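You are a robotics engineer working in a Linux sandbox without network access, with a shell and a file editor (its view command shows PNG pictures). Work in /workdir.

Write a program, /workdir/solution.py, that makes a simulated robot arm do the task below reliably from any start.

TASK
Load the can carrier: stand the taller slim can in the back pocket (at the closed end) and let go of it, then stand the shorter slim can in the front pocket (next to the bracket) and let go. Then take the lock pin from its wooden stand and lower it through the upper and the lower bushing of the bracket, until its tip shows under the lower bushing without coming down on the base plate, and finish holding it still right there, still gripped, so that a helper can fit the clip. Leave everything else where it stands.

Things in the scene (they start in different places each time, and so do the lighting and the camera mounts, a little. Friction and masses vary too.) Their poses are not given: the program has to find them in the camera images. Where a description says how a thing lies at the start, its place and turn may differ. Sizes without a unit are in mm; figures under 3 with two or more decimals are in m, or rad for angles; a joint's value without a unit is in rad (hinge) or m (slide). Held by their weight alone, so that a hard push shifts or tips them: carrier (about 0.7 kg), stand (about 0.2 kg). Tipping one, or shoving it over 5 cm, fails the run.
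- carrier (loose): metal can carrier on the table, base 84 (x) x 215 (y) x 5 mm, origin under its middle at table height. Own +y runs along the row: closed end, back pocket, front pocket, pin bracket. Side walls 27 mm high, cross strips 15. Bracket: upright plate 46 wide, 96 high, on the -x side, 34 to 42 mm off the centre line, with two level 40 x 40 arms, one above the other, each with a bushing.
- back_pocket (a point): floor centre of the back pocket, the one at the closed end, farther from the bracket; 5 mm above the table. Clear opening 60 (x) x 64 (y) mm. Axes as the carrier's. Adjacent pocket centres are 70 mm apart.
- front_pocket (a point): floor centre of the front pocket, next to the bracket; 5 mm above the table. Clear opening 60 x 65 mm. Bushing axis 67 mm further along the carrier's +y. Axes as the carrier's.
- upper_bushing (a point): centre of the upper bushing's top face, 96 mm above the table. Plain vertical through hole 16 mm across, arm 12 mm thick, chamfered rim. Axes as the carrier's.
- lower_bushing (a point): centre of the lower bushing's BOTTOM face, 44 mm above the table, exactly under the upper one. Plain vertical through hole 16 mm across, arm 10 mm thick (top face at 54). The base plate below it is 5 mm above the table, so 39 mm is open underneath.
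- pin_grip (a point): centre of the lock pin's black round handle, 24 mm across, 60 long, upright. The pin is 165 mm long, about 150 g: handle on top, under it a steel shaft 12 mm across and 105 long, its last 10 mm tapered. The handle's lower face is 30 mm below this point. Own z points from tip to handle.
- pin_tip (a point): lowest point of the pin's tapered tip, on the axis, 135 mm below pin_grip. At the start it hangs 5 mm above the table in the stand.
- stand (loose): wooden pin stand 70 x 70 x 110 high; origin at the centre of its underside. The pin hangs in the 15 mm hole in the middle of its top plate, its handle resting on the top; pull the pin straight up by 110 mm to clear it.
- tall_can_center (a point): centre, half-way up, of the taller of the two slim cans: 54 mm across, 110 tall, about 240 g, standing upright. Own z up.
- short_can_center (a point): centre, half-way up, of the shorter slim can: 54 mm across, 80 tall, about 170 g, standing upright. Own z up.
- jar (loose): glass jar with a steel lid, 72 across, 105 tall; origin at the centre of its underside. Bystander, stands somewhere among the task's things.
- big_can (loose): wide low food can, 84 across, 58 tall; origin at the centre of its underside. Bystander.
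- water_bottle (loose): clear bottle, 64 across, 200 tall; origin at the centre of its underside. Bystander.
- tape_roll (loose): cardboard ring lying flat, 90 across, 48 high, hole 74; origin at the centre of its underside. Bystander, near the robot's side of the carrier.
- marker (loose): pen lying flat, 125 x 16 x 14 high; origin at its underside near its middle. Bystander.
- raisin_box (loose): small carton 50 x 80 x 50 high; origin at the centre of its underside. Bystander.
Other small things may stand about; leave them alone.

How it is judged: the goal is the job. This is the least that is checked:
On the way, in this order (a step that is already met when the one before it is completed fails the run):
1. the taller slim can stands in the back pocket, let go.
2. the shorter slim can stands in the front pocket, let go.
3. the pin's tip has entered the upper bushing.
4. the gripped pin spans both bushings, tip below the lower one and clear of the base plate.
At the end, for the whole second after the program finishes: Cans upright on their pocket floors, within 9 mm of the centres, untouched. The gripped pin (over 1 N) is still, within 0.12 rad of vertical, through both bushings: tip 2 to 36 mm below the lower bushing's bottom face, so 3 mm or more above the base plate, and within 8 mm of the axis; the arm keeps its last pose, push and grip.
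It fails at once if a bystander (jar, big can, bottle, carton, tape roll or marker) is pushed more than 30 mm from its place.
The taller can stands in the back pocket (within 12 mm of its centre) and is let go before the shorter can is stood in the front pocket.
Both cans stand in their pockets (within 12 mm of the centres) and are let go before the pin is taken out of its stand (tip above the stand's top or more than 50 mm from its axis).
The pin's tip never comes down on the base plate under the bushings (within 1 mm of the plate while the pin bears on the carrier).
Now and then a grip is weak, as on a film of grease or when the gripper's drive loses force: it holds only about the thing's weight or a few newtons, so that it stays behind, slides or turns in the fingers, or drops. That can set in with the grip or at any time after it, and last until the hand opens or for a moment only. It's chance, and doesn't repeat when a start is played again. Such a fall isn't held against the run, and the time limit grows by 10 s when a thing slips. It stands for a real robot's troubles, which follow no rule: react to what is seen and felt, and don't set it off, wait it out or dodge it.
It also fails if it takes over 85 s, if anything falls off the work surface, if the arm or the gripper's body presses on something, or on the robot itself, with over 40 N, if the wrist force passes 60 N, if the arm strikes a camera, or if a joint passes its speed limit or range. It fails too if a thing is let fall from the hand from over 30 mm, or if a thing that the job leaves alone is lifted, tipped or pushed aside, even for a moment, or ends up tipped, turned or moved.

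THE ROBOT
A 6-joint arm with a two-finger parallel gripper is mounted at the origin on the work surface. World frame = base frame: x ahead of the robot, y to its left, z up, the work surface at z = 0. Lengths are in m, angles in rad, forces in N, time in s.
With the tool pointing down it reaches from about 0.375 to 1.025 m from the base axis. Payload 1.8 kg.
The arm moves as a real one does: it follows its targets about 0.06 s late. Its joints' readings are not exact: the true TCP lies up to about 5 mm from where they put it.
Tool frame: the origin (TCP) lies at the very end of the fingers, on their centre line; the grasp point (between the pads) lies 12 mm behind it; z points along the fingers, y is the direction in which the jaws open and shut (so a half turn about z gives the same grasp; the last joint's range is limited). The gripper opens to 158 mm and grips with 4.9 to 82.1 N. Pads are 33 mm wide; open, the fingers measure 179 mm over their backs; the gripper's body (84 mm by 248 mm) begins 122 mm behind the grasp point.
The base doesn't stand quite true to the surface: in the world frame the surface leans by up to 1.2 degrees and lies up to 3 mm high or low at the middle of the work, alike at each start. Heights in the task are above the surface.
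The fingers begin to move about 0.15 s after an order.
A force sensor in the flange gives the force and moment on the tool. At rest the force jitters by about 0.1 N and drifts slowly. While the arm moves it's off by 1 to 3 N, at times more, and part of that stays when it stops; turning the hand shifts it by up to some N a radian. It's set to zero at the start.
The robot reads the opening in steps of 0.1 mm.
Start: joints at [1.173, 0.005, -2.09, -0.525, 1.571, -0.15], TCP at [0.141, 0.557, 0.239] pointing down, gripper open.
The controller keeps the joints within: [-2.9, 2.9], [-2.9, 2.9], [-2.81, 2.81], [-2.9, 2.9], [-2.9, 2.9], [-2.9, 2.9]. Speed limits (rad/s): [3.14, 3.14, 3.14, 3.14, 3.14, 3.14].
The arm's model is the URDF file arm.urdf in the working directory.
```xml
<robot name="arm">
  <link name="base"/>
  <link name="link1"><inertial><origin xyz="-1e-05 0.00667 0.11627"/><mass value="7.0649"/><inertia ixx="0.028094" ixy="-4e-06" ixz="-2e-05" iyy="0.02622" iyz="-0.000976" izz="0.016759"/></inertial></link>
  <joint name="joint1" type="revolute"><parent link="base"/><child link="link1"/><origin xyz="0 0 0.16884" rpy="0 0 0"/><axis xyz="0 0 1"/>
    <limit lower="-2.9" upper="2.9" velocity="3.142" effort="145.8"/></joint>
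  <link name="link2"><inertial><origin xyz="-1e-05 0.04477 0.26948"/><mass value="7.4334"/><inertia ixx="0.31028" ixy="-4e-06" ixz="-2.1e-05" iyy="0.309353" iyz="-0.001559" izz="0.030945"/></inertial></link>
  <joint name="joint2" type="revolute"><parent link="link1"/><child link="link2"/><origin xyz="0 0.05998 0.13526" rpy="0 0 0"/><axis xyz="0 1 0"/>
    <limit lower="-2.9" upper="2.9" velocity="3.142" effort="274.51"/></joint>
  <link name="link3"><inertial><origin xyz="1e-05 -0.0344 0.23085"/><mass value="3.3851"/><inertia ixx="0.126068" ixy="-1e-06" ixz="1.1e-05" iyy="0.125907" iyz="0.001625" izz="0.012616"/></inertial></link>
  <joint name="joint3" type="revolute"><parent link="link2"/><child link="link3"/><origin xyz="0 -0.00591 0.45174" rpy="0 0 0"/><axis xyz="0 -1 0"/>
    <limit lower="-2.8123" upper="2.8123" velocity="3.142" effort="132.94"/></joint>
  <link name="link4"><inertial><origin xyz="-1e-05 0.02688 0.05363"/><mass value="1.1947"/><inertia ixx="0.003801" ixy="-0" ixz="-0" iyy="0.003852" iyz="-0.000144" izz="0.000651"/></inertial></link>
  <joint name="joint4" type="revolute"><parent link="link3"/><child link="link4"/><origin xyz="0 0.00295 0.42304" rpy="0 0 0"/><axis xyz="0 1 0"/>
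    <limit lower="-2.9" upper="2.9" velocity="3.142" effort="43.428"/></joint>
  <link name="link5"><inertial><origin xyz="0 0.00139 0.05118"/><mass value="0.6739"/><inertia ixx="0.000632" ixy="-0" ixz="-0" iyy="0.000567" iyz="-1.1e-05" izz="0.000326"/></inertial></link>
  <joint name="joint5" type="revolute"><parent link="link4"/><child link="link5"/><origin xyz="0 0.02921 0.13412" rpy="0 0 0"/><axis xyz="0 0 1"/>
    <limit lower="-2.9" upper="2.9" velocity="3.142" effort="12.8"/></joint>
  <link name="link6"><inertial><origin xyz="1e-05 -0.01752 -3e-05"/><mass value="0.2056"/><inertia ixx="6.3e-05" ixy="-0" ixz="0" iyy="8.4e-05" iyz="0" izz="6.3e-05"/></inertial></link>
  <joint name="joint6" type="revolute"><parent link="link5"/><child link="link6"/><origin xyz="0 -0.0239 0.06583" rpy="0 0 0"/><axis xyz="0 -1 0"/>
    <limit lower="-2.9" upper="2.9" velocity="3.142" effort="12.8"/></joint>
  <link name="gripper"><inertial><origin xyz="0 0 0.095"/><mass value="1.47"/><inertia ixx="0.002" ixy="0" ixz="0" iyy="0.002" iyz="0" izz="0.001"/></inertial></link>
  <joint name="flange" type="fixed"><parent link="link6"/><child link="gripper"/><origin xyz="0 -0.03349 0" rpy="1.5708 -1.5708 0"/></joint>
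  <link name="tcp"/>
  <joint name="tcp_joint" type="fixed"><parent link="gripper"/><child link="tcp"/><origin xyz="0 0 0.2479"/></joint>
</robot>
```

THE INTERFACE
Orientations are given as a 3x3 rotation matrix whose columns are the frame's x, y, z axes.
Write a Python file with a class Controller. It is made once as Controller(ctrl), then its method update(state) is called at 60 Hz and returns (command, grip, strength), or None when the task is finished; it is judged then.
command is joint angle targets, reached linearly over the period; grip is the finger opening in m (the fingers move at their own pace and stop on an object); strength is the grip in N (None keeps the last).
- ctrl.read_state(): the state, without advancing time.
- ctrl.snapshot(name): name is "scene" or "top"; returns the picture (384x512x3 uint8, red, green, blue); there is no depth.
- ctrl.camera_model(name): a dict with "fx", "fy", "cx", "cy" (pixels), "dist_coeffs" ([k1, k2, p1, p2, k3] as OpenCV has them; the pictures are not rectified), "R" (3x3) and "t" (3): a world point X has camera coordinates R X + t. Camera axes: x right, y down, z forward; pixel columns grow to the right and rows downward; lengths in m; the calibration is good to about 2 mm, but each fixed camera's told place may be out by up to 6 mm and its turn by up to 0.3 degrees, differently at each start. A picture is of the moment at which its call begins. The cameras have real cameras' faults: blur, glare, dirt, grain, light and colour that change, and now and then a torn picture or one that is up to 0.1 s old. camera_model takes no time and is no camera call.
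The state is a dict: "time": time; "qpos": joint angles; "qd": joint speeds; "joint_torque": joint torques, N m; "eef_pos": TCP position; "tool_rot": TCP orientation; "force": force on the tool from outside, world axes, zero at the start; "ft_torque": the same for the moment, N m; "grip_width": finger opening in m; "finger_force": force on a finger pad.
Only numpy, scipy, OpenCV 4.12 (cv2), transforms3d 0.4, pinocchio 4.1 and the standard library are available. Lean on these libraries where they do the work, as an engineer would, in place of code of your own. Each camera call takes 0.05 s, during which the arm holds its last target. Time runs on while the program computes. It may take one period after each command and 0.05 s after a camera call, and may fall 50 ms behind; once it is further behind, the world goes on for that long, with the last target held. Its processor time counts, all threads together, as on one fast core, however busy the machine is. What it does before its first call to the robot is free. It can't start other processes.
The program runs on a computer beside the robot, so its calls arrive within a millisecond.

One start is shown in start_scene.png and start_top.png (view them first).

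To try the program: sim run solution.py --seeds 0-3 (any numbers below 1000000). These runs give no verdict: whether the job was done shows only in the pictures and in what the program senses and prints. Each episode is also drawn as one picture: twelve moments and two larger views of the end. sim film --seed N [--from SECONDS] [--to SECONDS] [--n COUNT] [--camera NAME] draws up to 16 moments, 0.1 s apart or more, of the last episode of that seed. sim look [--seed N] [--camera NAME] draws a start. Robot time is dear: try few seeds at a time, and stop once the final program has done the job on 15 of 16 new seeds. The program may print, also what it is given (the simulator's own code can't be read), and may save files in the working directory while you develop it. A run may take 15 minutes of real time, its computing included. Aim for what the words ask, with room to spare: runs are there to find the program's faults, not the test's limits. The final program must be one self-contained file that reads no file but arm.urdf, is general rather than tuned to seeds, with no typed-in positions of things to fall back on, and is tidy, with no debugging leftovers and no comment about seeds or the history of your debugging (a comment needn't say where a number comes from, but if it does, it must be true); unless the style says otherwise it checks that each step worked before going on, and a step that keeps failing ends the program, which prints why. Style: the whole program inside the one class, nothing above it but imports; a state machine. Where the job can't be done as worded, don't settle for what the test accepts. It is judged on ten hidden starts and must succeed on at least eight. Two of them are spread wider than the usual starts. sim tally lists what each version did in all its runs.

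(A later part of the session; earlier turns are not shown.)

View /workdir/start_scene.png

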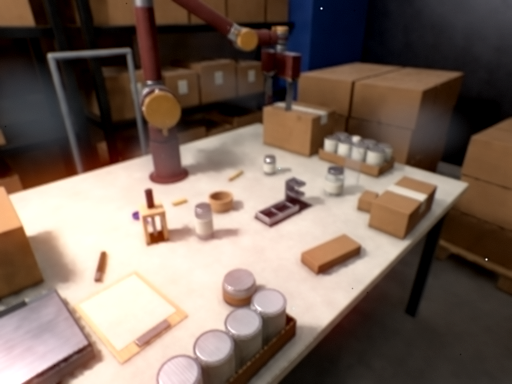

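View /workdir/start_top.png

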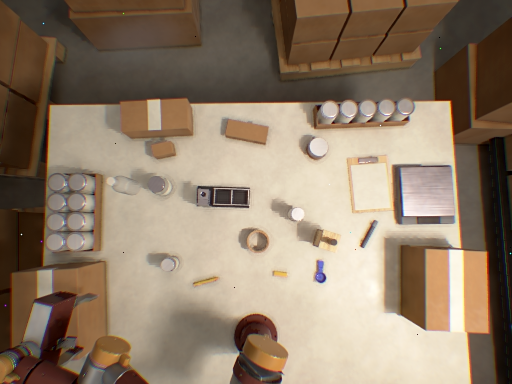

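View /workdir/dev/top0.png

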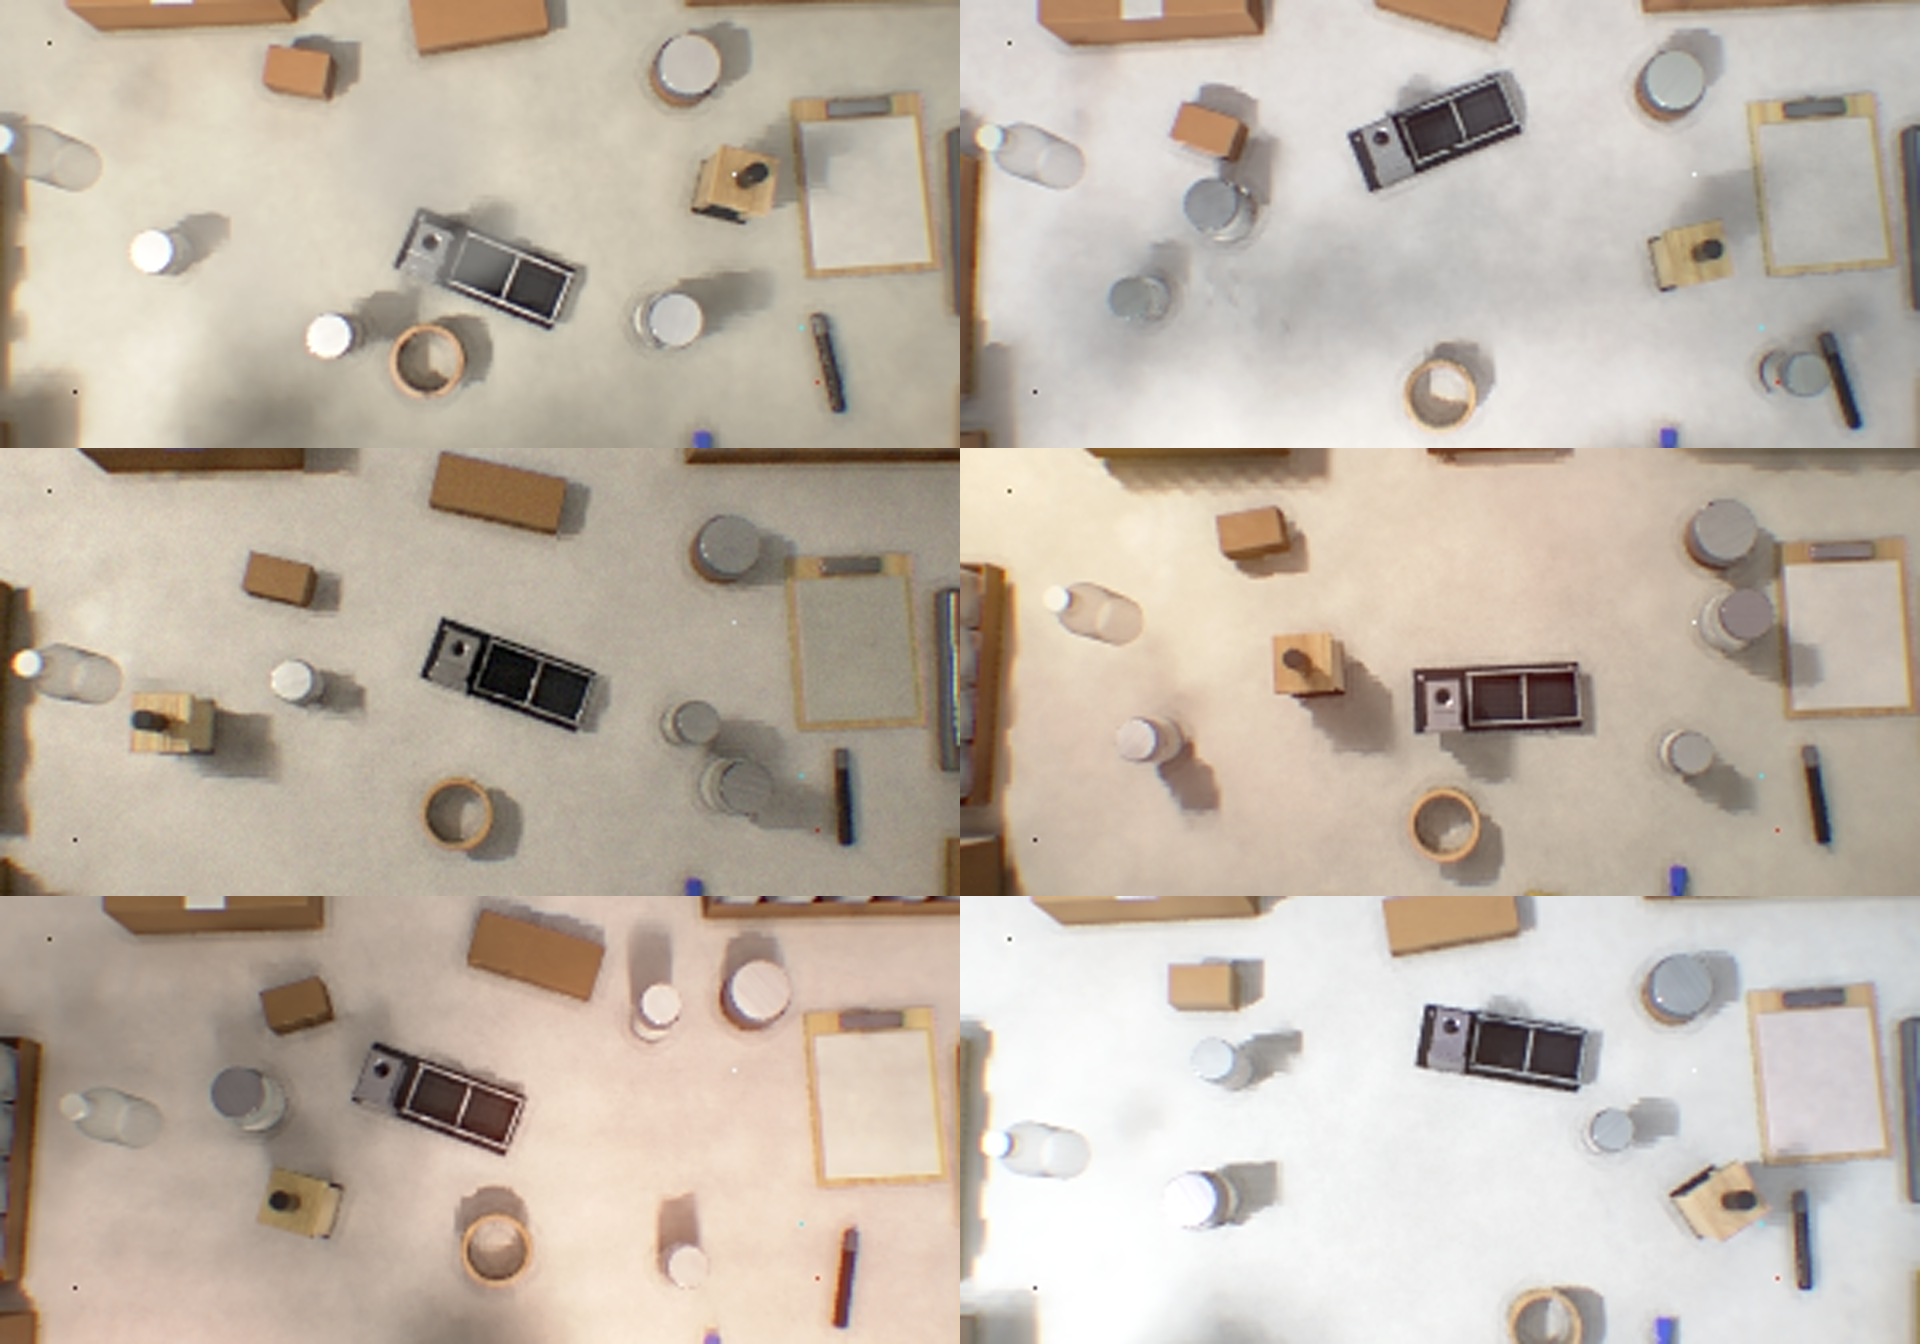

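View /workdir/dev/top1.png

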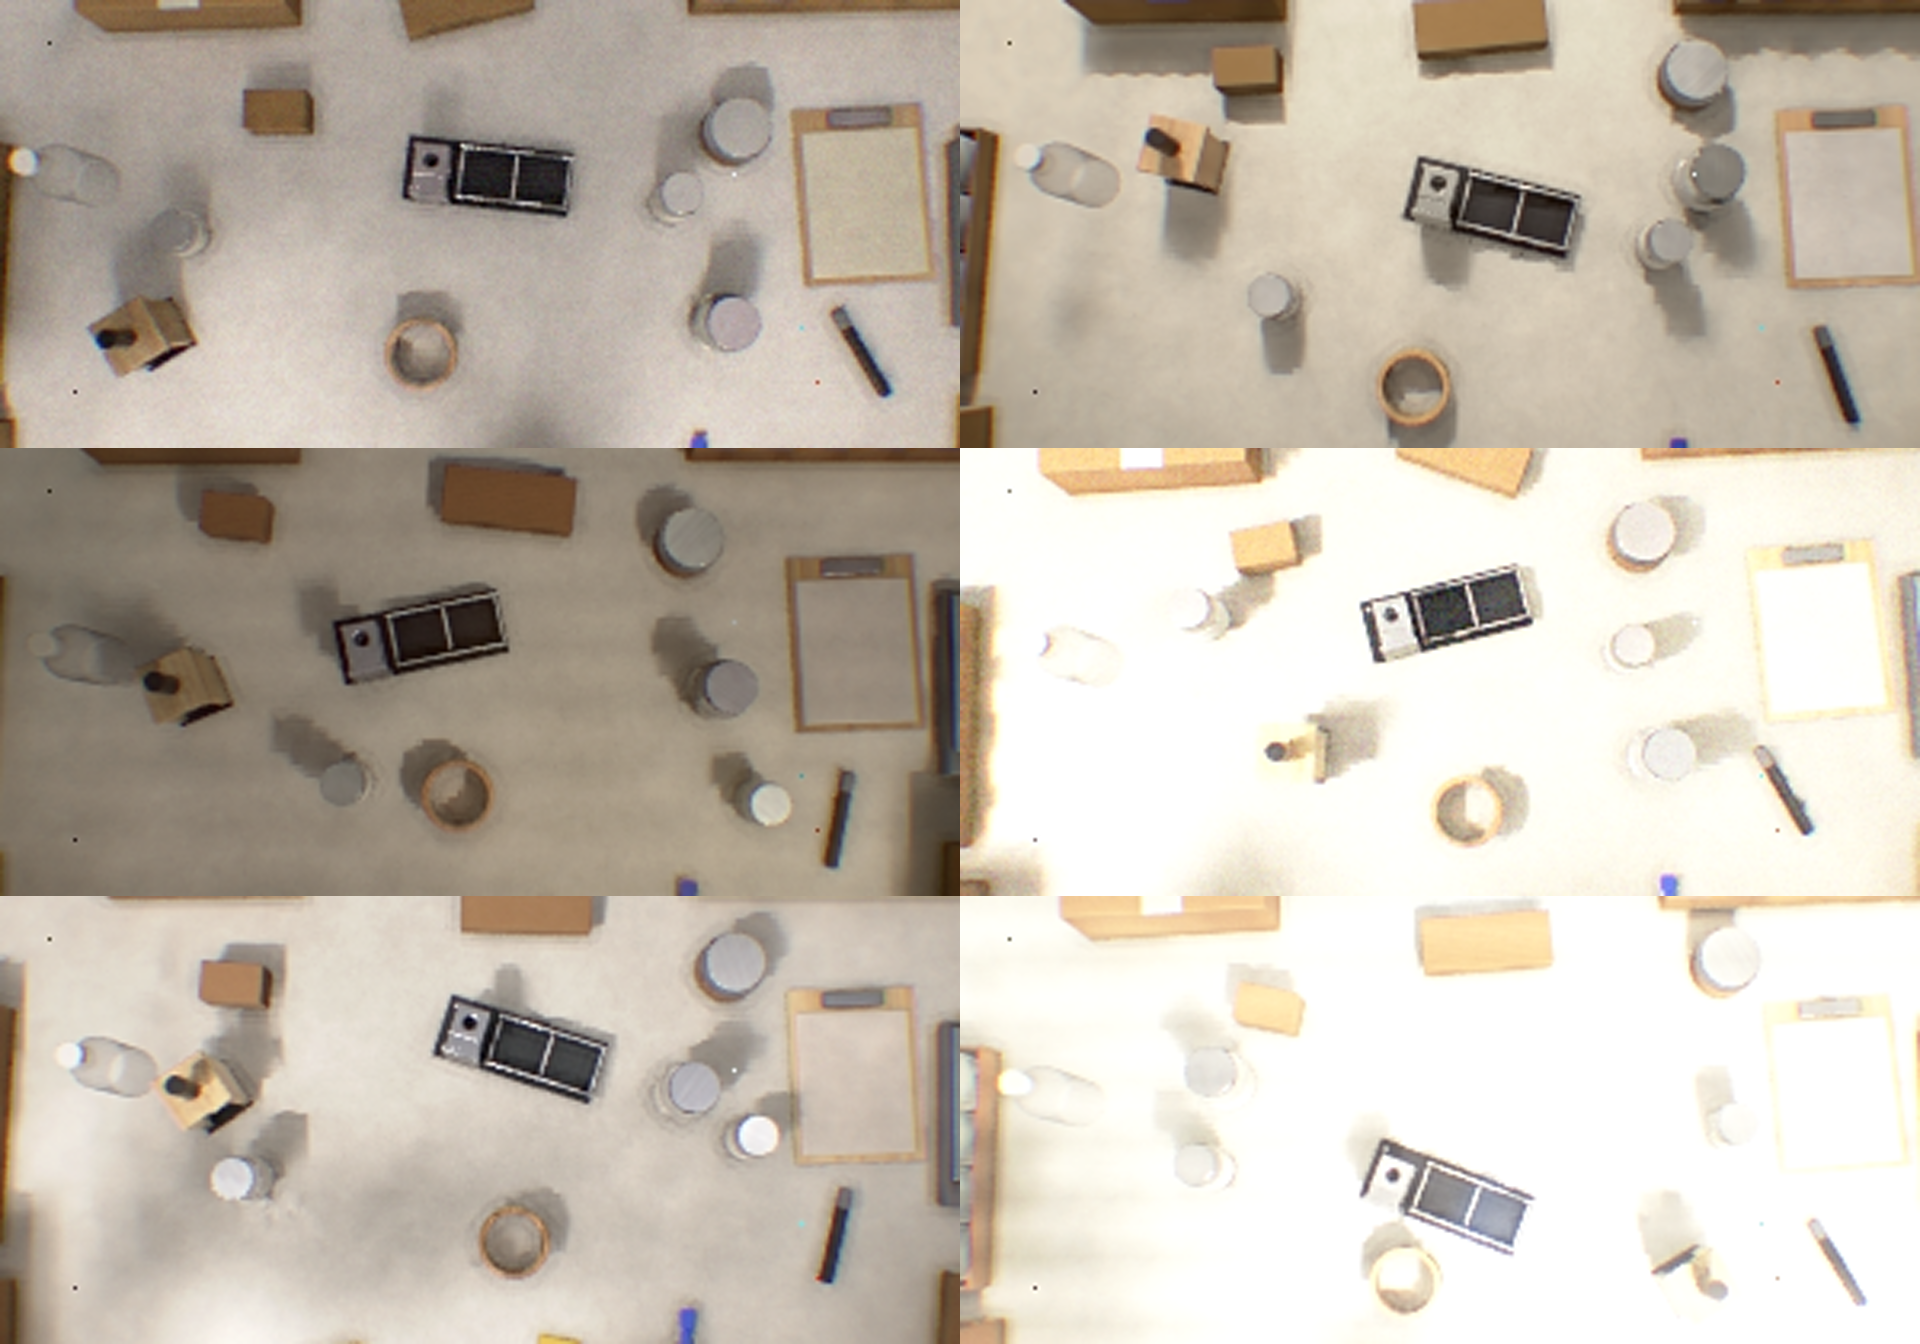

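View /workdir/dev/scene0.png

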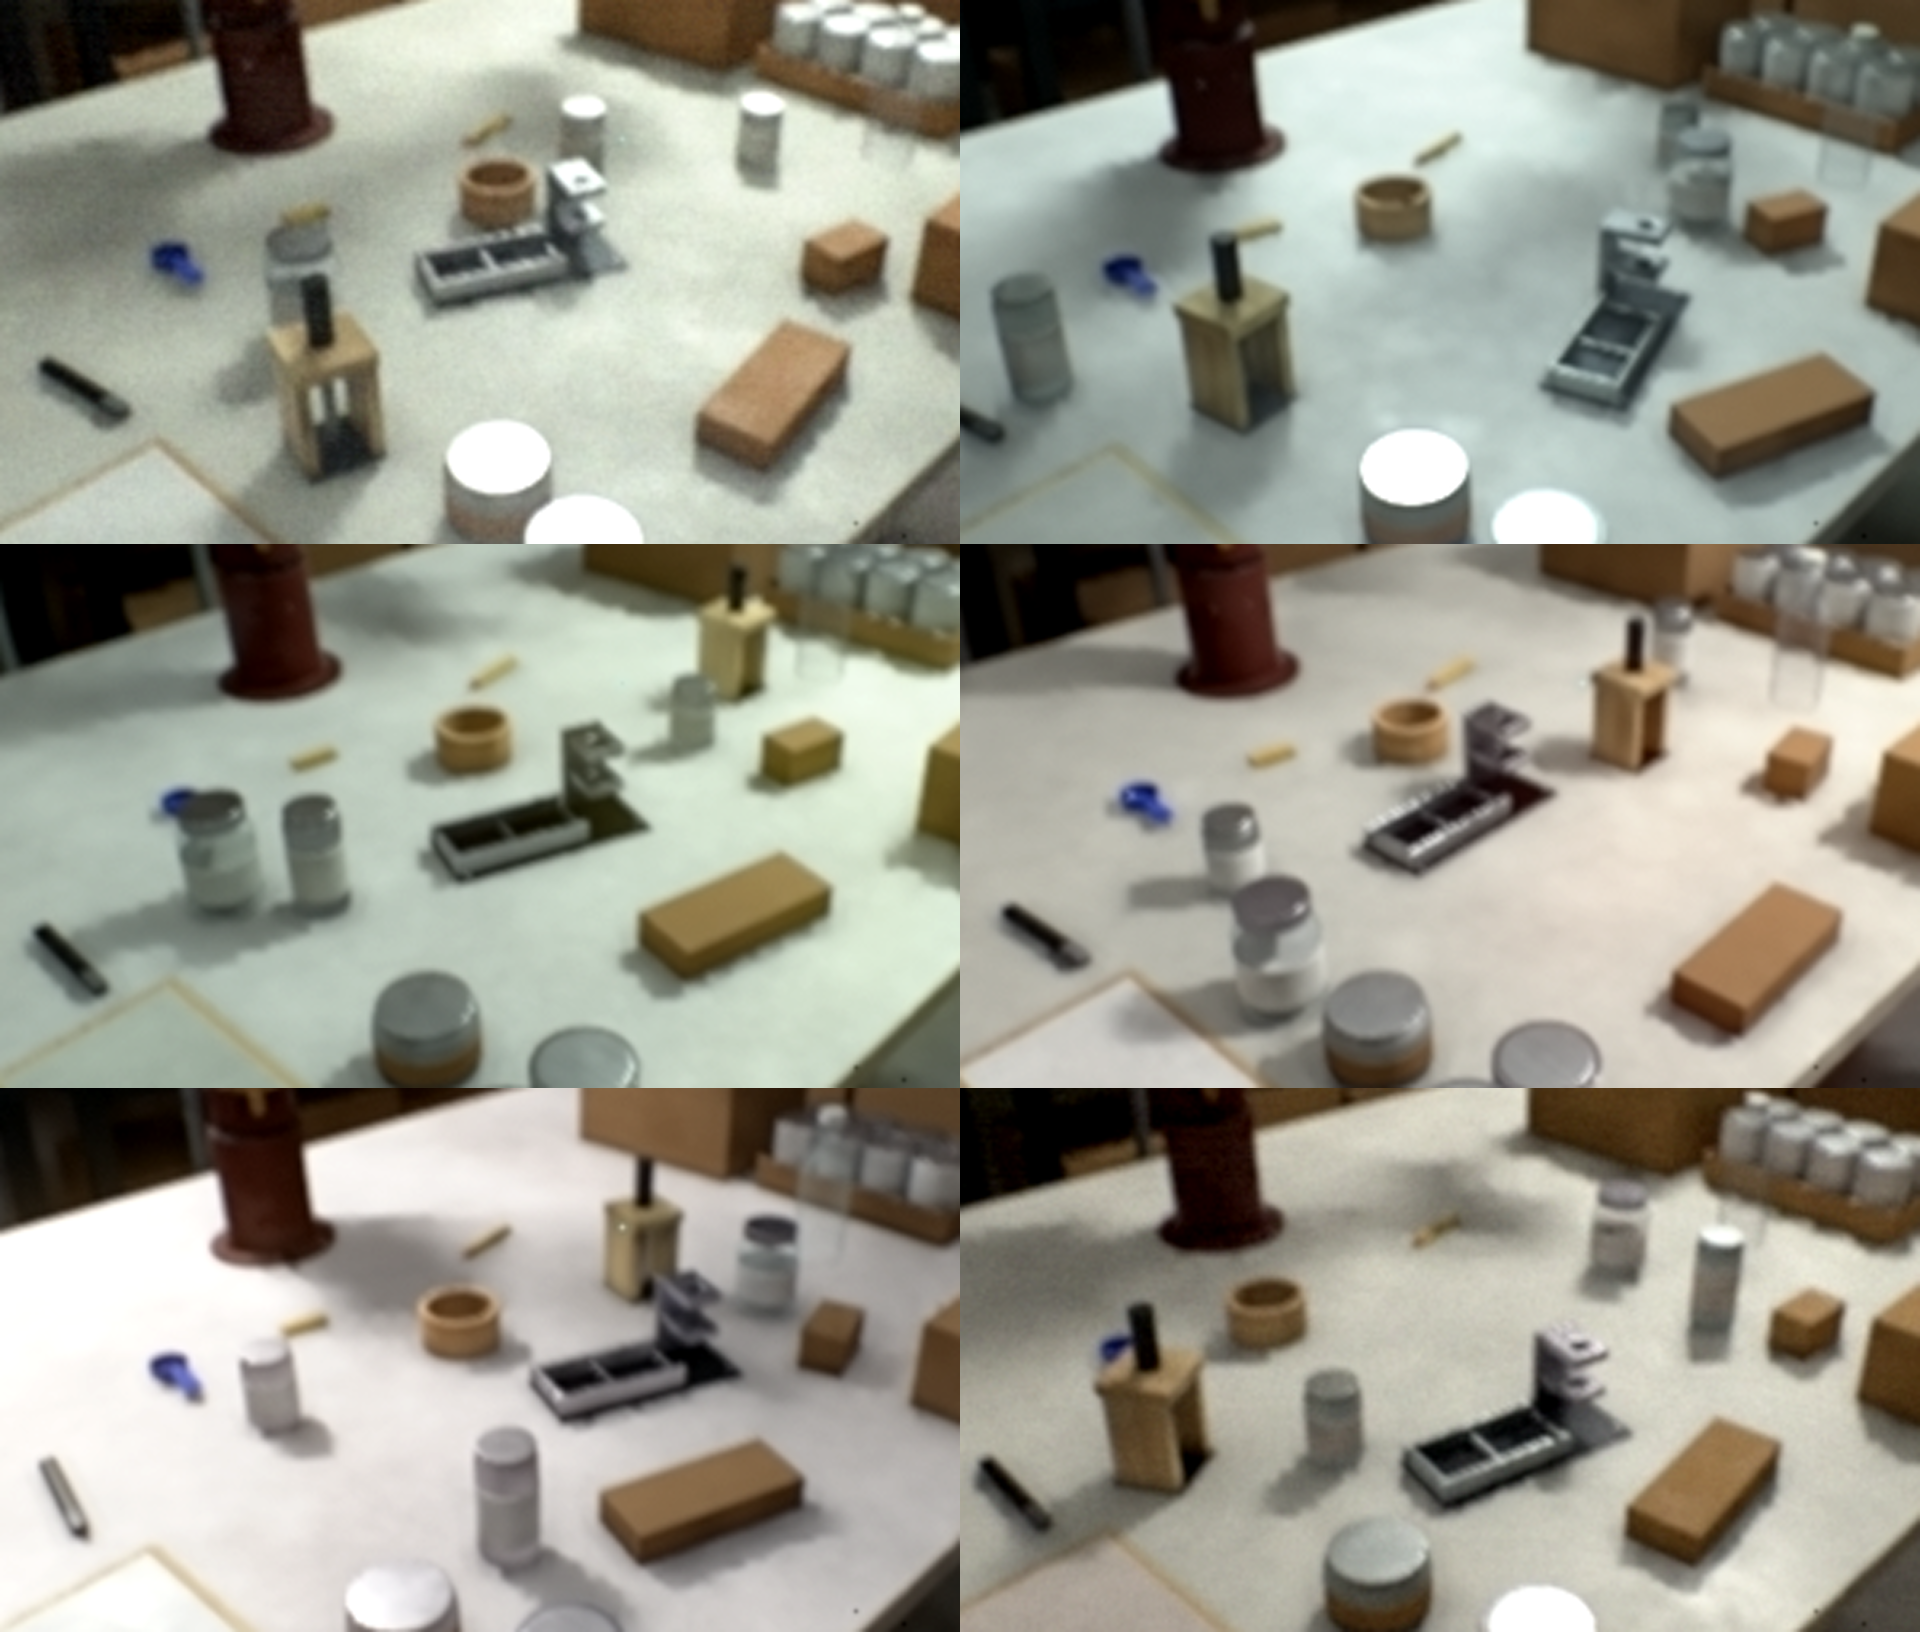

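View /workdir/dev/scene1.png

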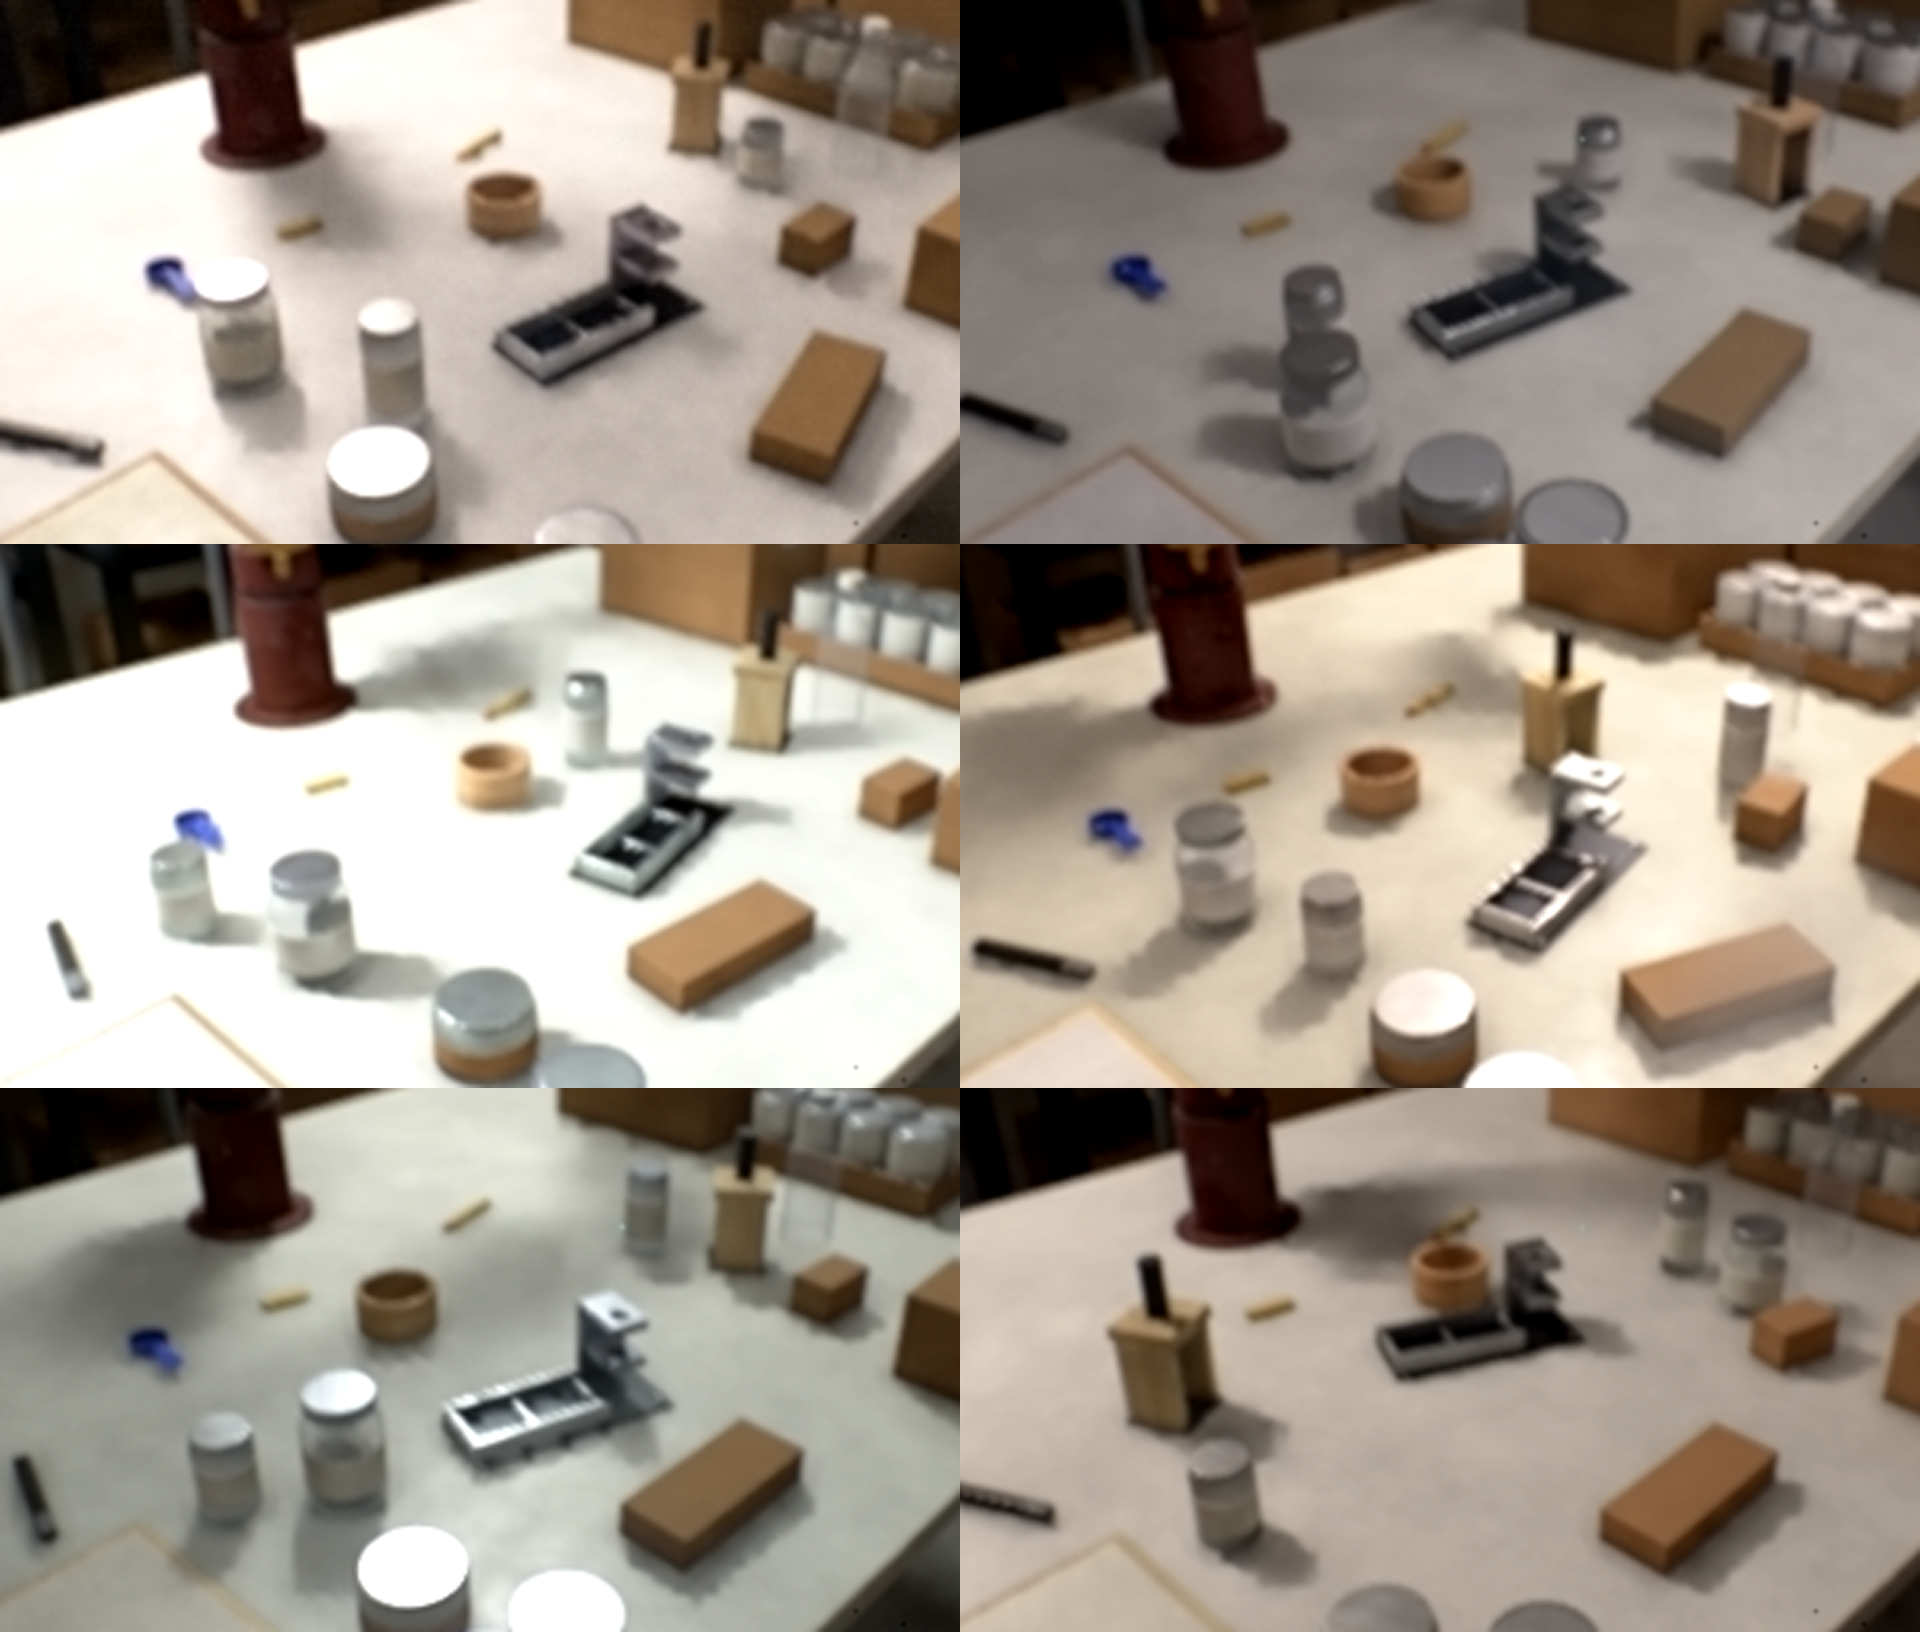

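```bash
cd /workdir/dev; cat > common.py <<'E'
import pickle,cv2,numpy as np
np.set_printoptions(precision=4,suppress=True,linewidth=160)
def load(i): return pickle.load(open(f'/workdir/dev/data/s{i}.pkl','rb'))
def proj(m,P):
    P=np.asarray(P,float); c=P@m['R'].T+m['t']; x=c[...,0]/c[...,2]; y=c[...,1]/c[...,2]
    r=x*x+y*y; k=m['dist_coeffs']; f=1+r*(k[0]+r*(k[1]+r*k[4]))
    return np.stack([m['fx']*x*f+m['cx'],m['fy']*y*f+m['cy']],-1)
def ortho(m,img,pose,z,hx,hy,res):
    xs=np.arange(-hx,hx+1e-9,res); ys=np.arange(-hy,hy+1e-9,res)
    X,Y=np.meshgrid(xs,ys,indexing='ij'); c,s=np.cos(pose[2]),np.sin(pose[2])
    P=np.stack([pose[0]+c*X-s*Y,pose[1]+s*X+c*Y,0*X+z],-1)
    uv=proj(m,P).astype(np.float32)
    return cv2.remap(img,uv,None,cv2.INTER_CUBIC)
E
cat > c1.py <<'E'
from common import *
from scipy.optimize import minimize
from scipy.ndimage import map_coordinates
acc={5:[],27:[],96:[]};poses=[]
for i in range(12):
    d=load(i); im=np.mean(d['top'],0).astype(np.float32); g=im.mean(2); m=d['top_m']
    o=ortho(m,g,(0.6,0,0),0.005,0.25,0.3,0.002)
    k=cv2.blur(o,(60,30)); ix,iy=np.unravel_index(k.argmin(),k.shape)
    p0=np.array([0.35+ix*.002,-.3+iy*.002])
    gb=cv2.GaussianBlur(g,(0,0),0.5)
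    def f(p):
        c,s=np.cos(p[2]),np.sin(p[2]);tot=0
        for sg,e in((1,.002),(-1,-.002)):
            hx,hy=.042+e,.1075+e;t=np.linspace(-1,1,40);t2=np.linspace(-1,1,16)
            L=np.r_[np.c_[0*t+hx,t*.1],np.c_[0*t-hx,t*.1],np.c_[t2*.035,0*t2+hy],np.c_[t2*.035,0*t2-hy]]
            P=np.c_[p[0]+c*L[:,0]-s*L[:,1],p[1]+s*L[:,0]+c*L[:,1],0*L[:,0]+.005]
            tot-=sg*map_coordinates(gb,proj(m,P).T[::-1],order=1).mean()
        return tot
    best=min(((f((p0[0]+a,p0[1]+b,w)),(p0[0]+a,p0[1]+b,w)) for a in np.arange(-.02,.021,.004) for b in np.arange(-.05,.051,.005) for w in np.arange(-.5,.51,.05)))
    p=minimize(f,best[1],method='Nelder-Mead',options=dict(initial_simplex=np.array(best[1])+np.r_[np.zeros((1,3)),np.diag([.002,.002,.02])])).x
    print(i,p);poses.append(p)
    for z in acc:
        o=ortho(m,im,p,z/1000,.06,.13,.0002); acc[z].append(o/np.percentile(o,90)*220)
np.save('poses.npy',poses)
out=[]
for z in acc:
    a=np.clip(np.mean(acc[z],0),0,255).astype(np.uint8)[...,::-1].copy()
    for y in range(-120,121,10): cv2.line(a,((y+130)*5,0),((y+130)*5,15),(0,0,255));cv2.putText(a,str(y),((y+130)*5-12,28),0,.4,(0,0,255))
    for y in range(-50,51,10): cv2.line(a,(0,(y+60)*5),(15,(y+60)*5),(0,0,255));cv2.putText(a,str(y),(18,(y+60)*5+4),0,.4,(0,0,255))
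    out.append(a)
cv2.imwrite('a.png',np.vstack(out))
E
python c1.py
```

View /workdir/dev/a.png

```text
0 [ 0.4984  0.0032 -0.3863]
1 [0.6724 0.0318 0.3713]
2 [ 0.5559 -0.022  -0.3203]
3 [ 0.4992 -0.0359  0.0692]
4 [ 0.5836  0.0852 -0.3323]
5 [ 0.6359 -0.0689 -0.1665]
6 [ 0.6177 -0.0017 -0.0862]
7 [ 0.5736 -0.0307 -0.2105]
8 [0.5914 0.0849 0.2391]
9 [0.6387 0.0135 0.2268]
10 [ 0.6222 -0.0383 -0.2721]
11 [ 0.4497  0.0258 -0.369 ]
```

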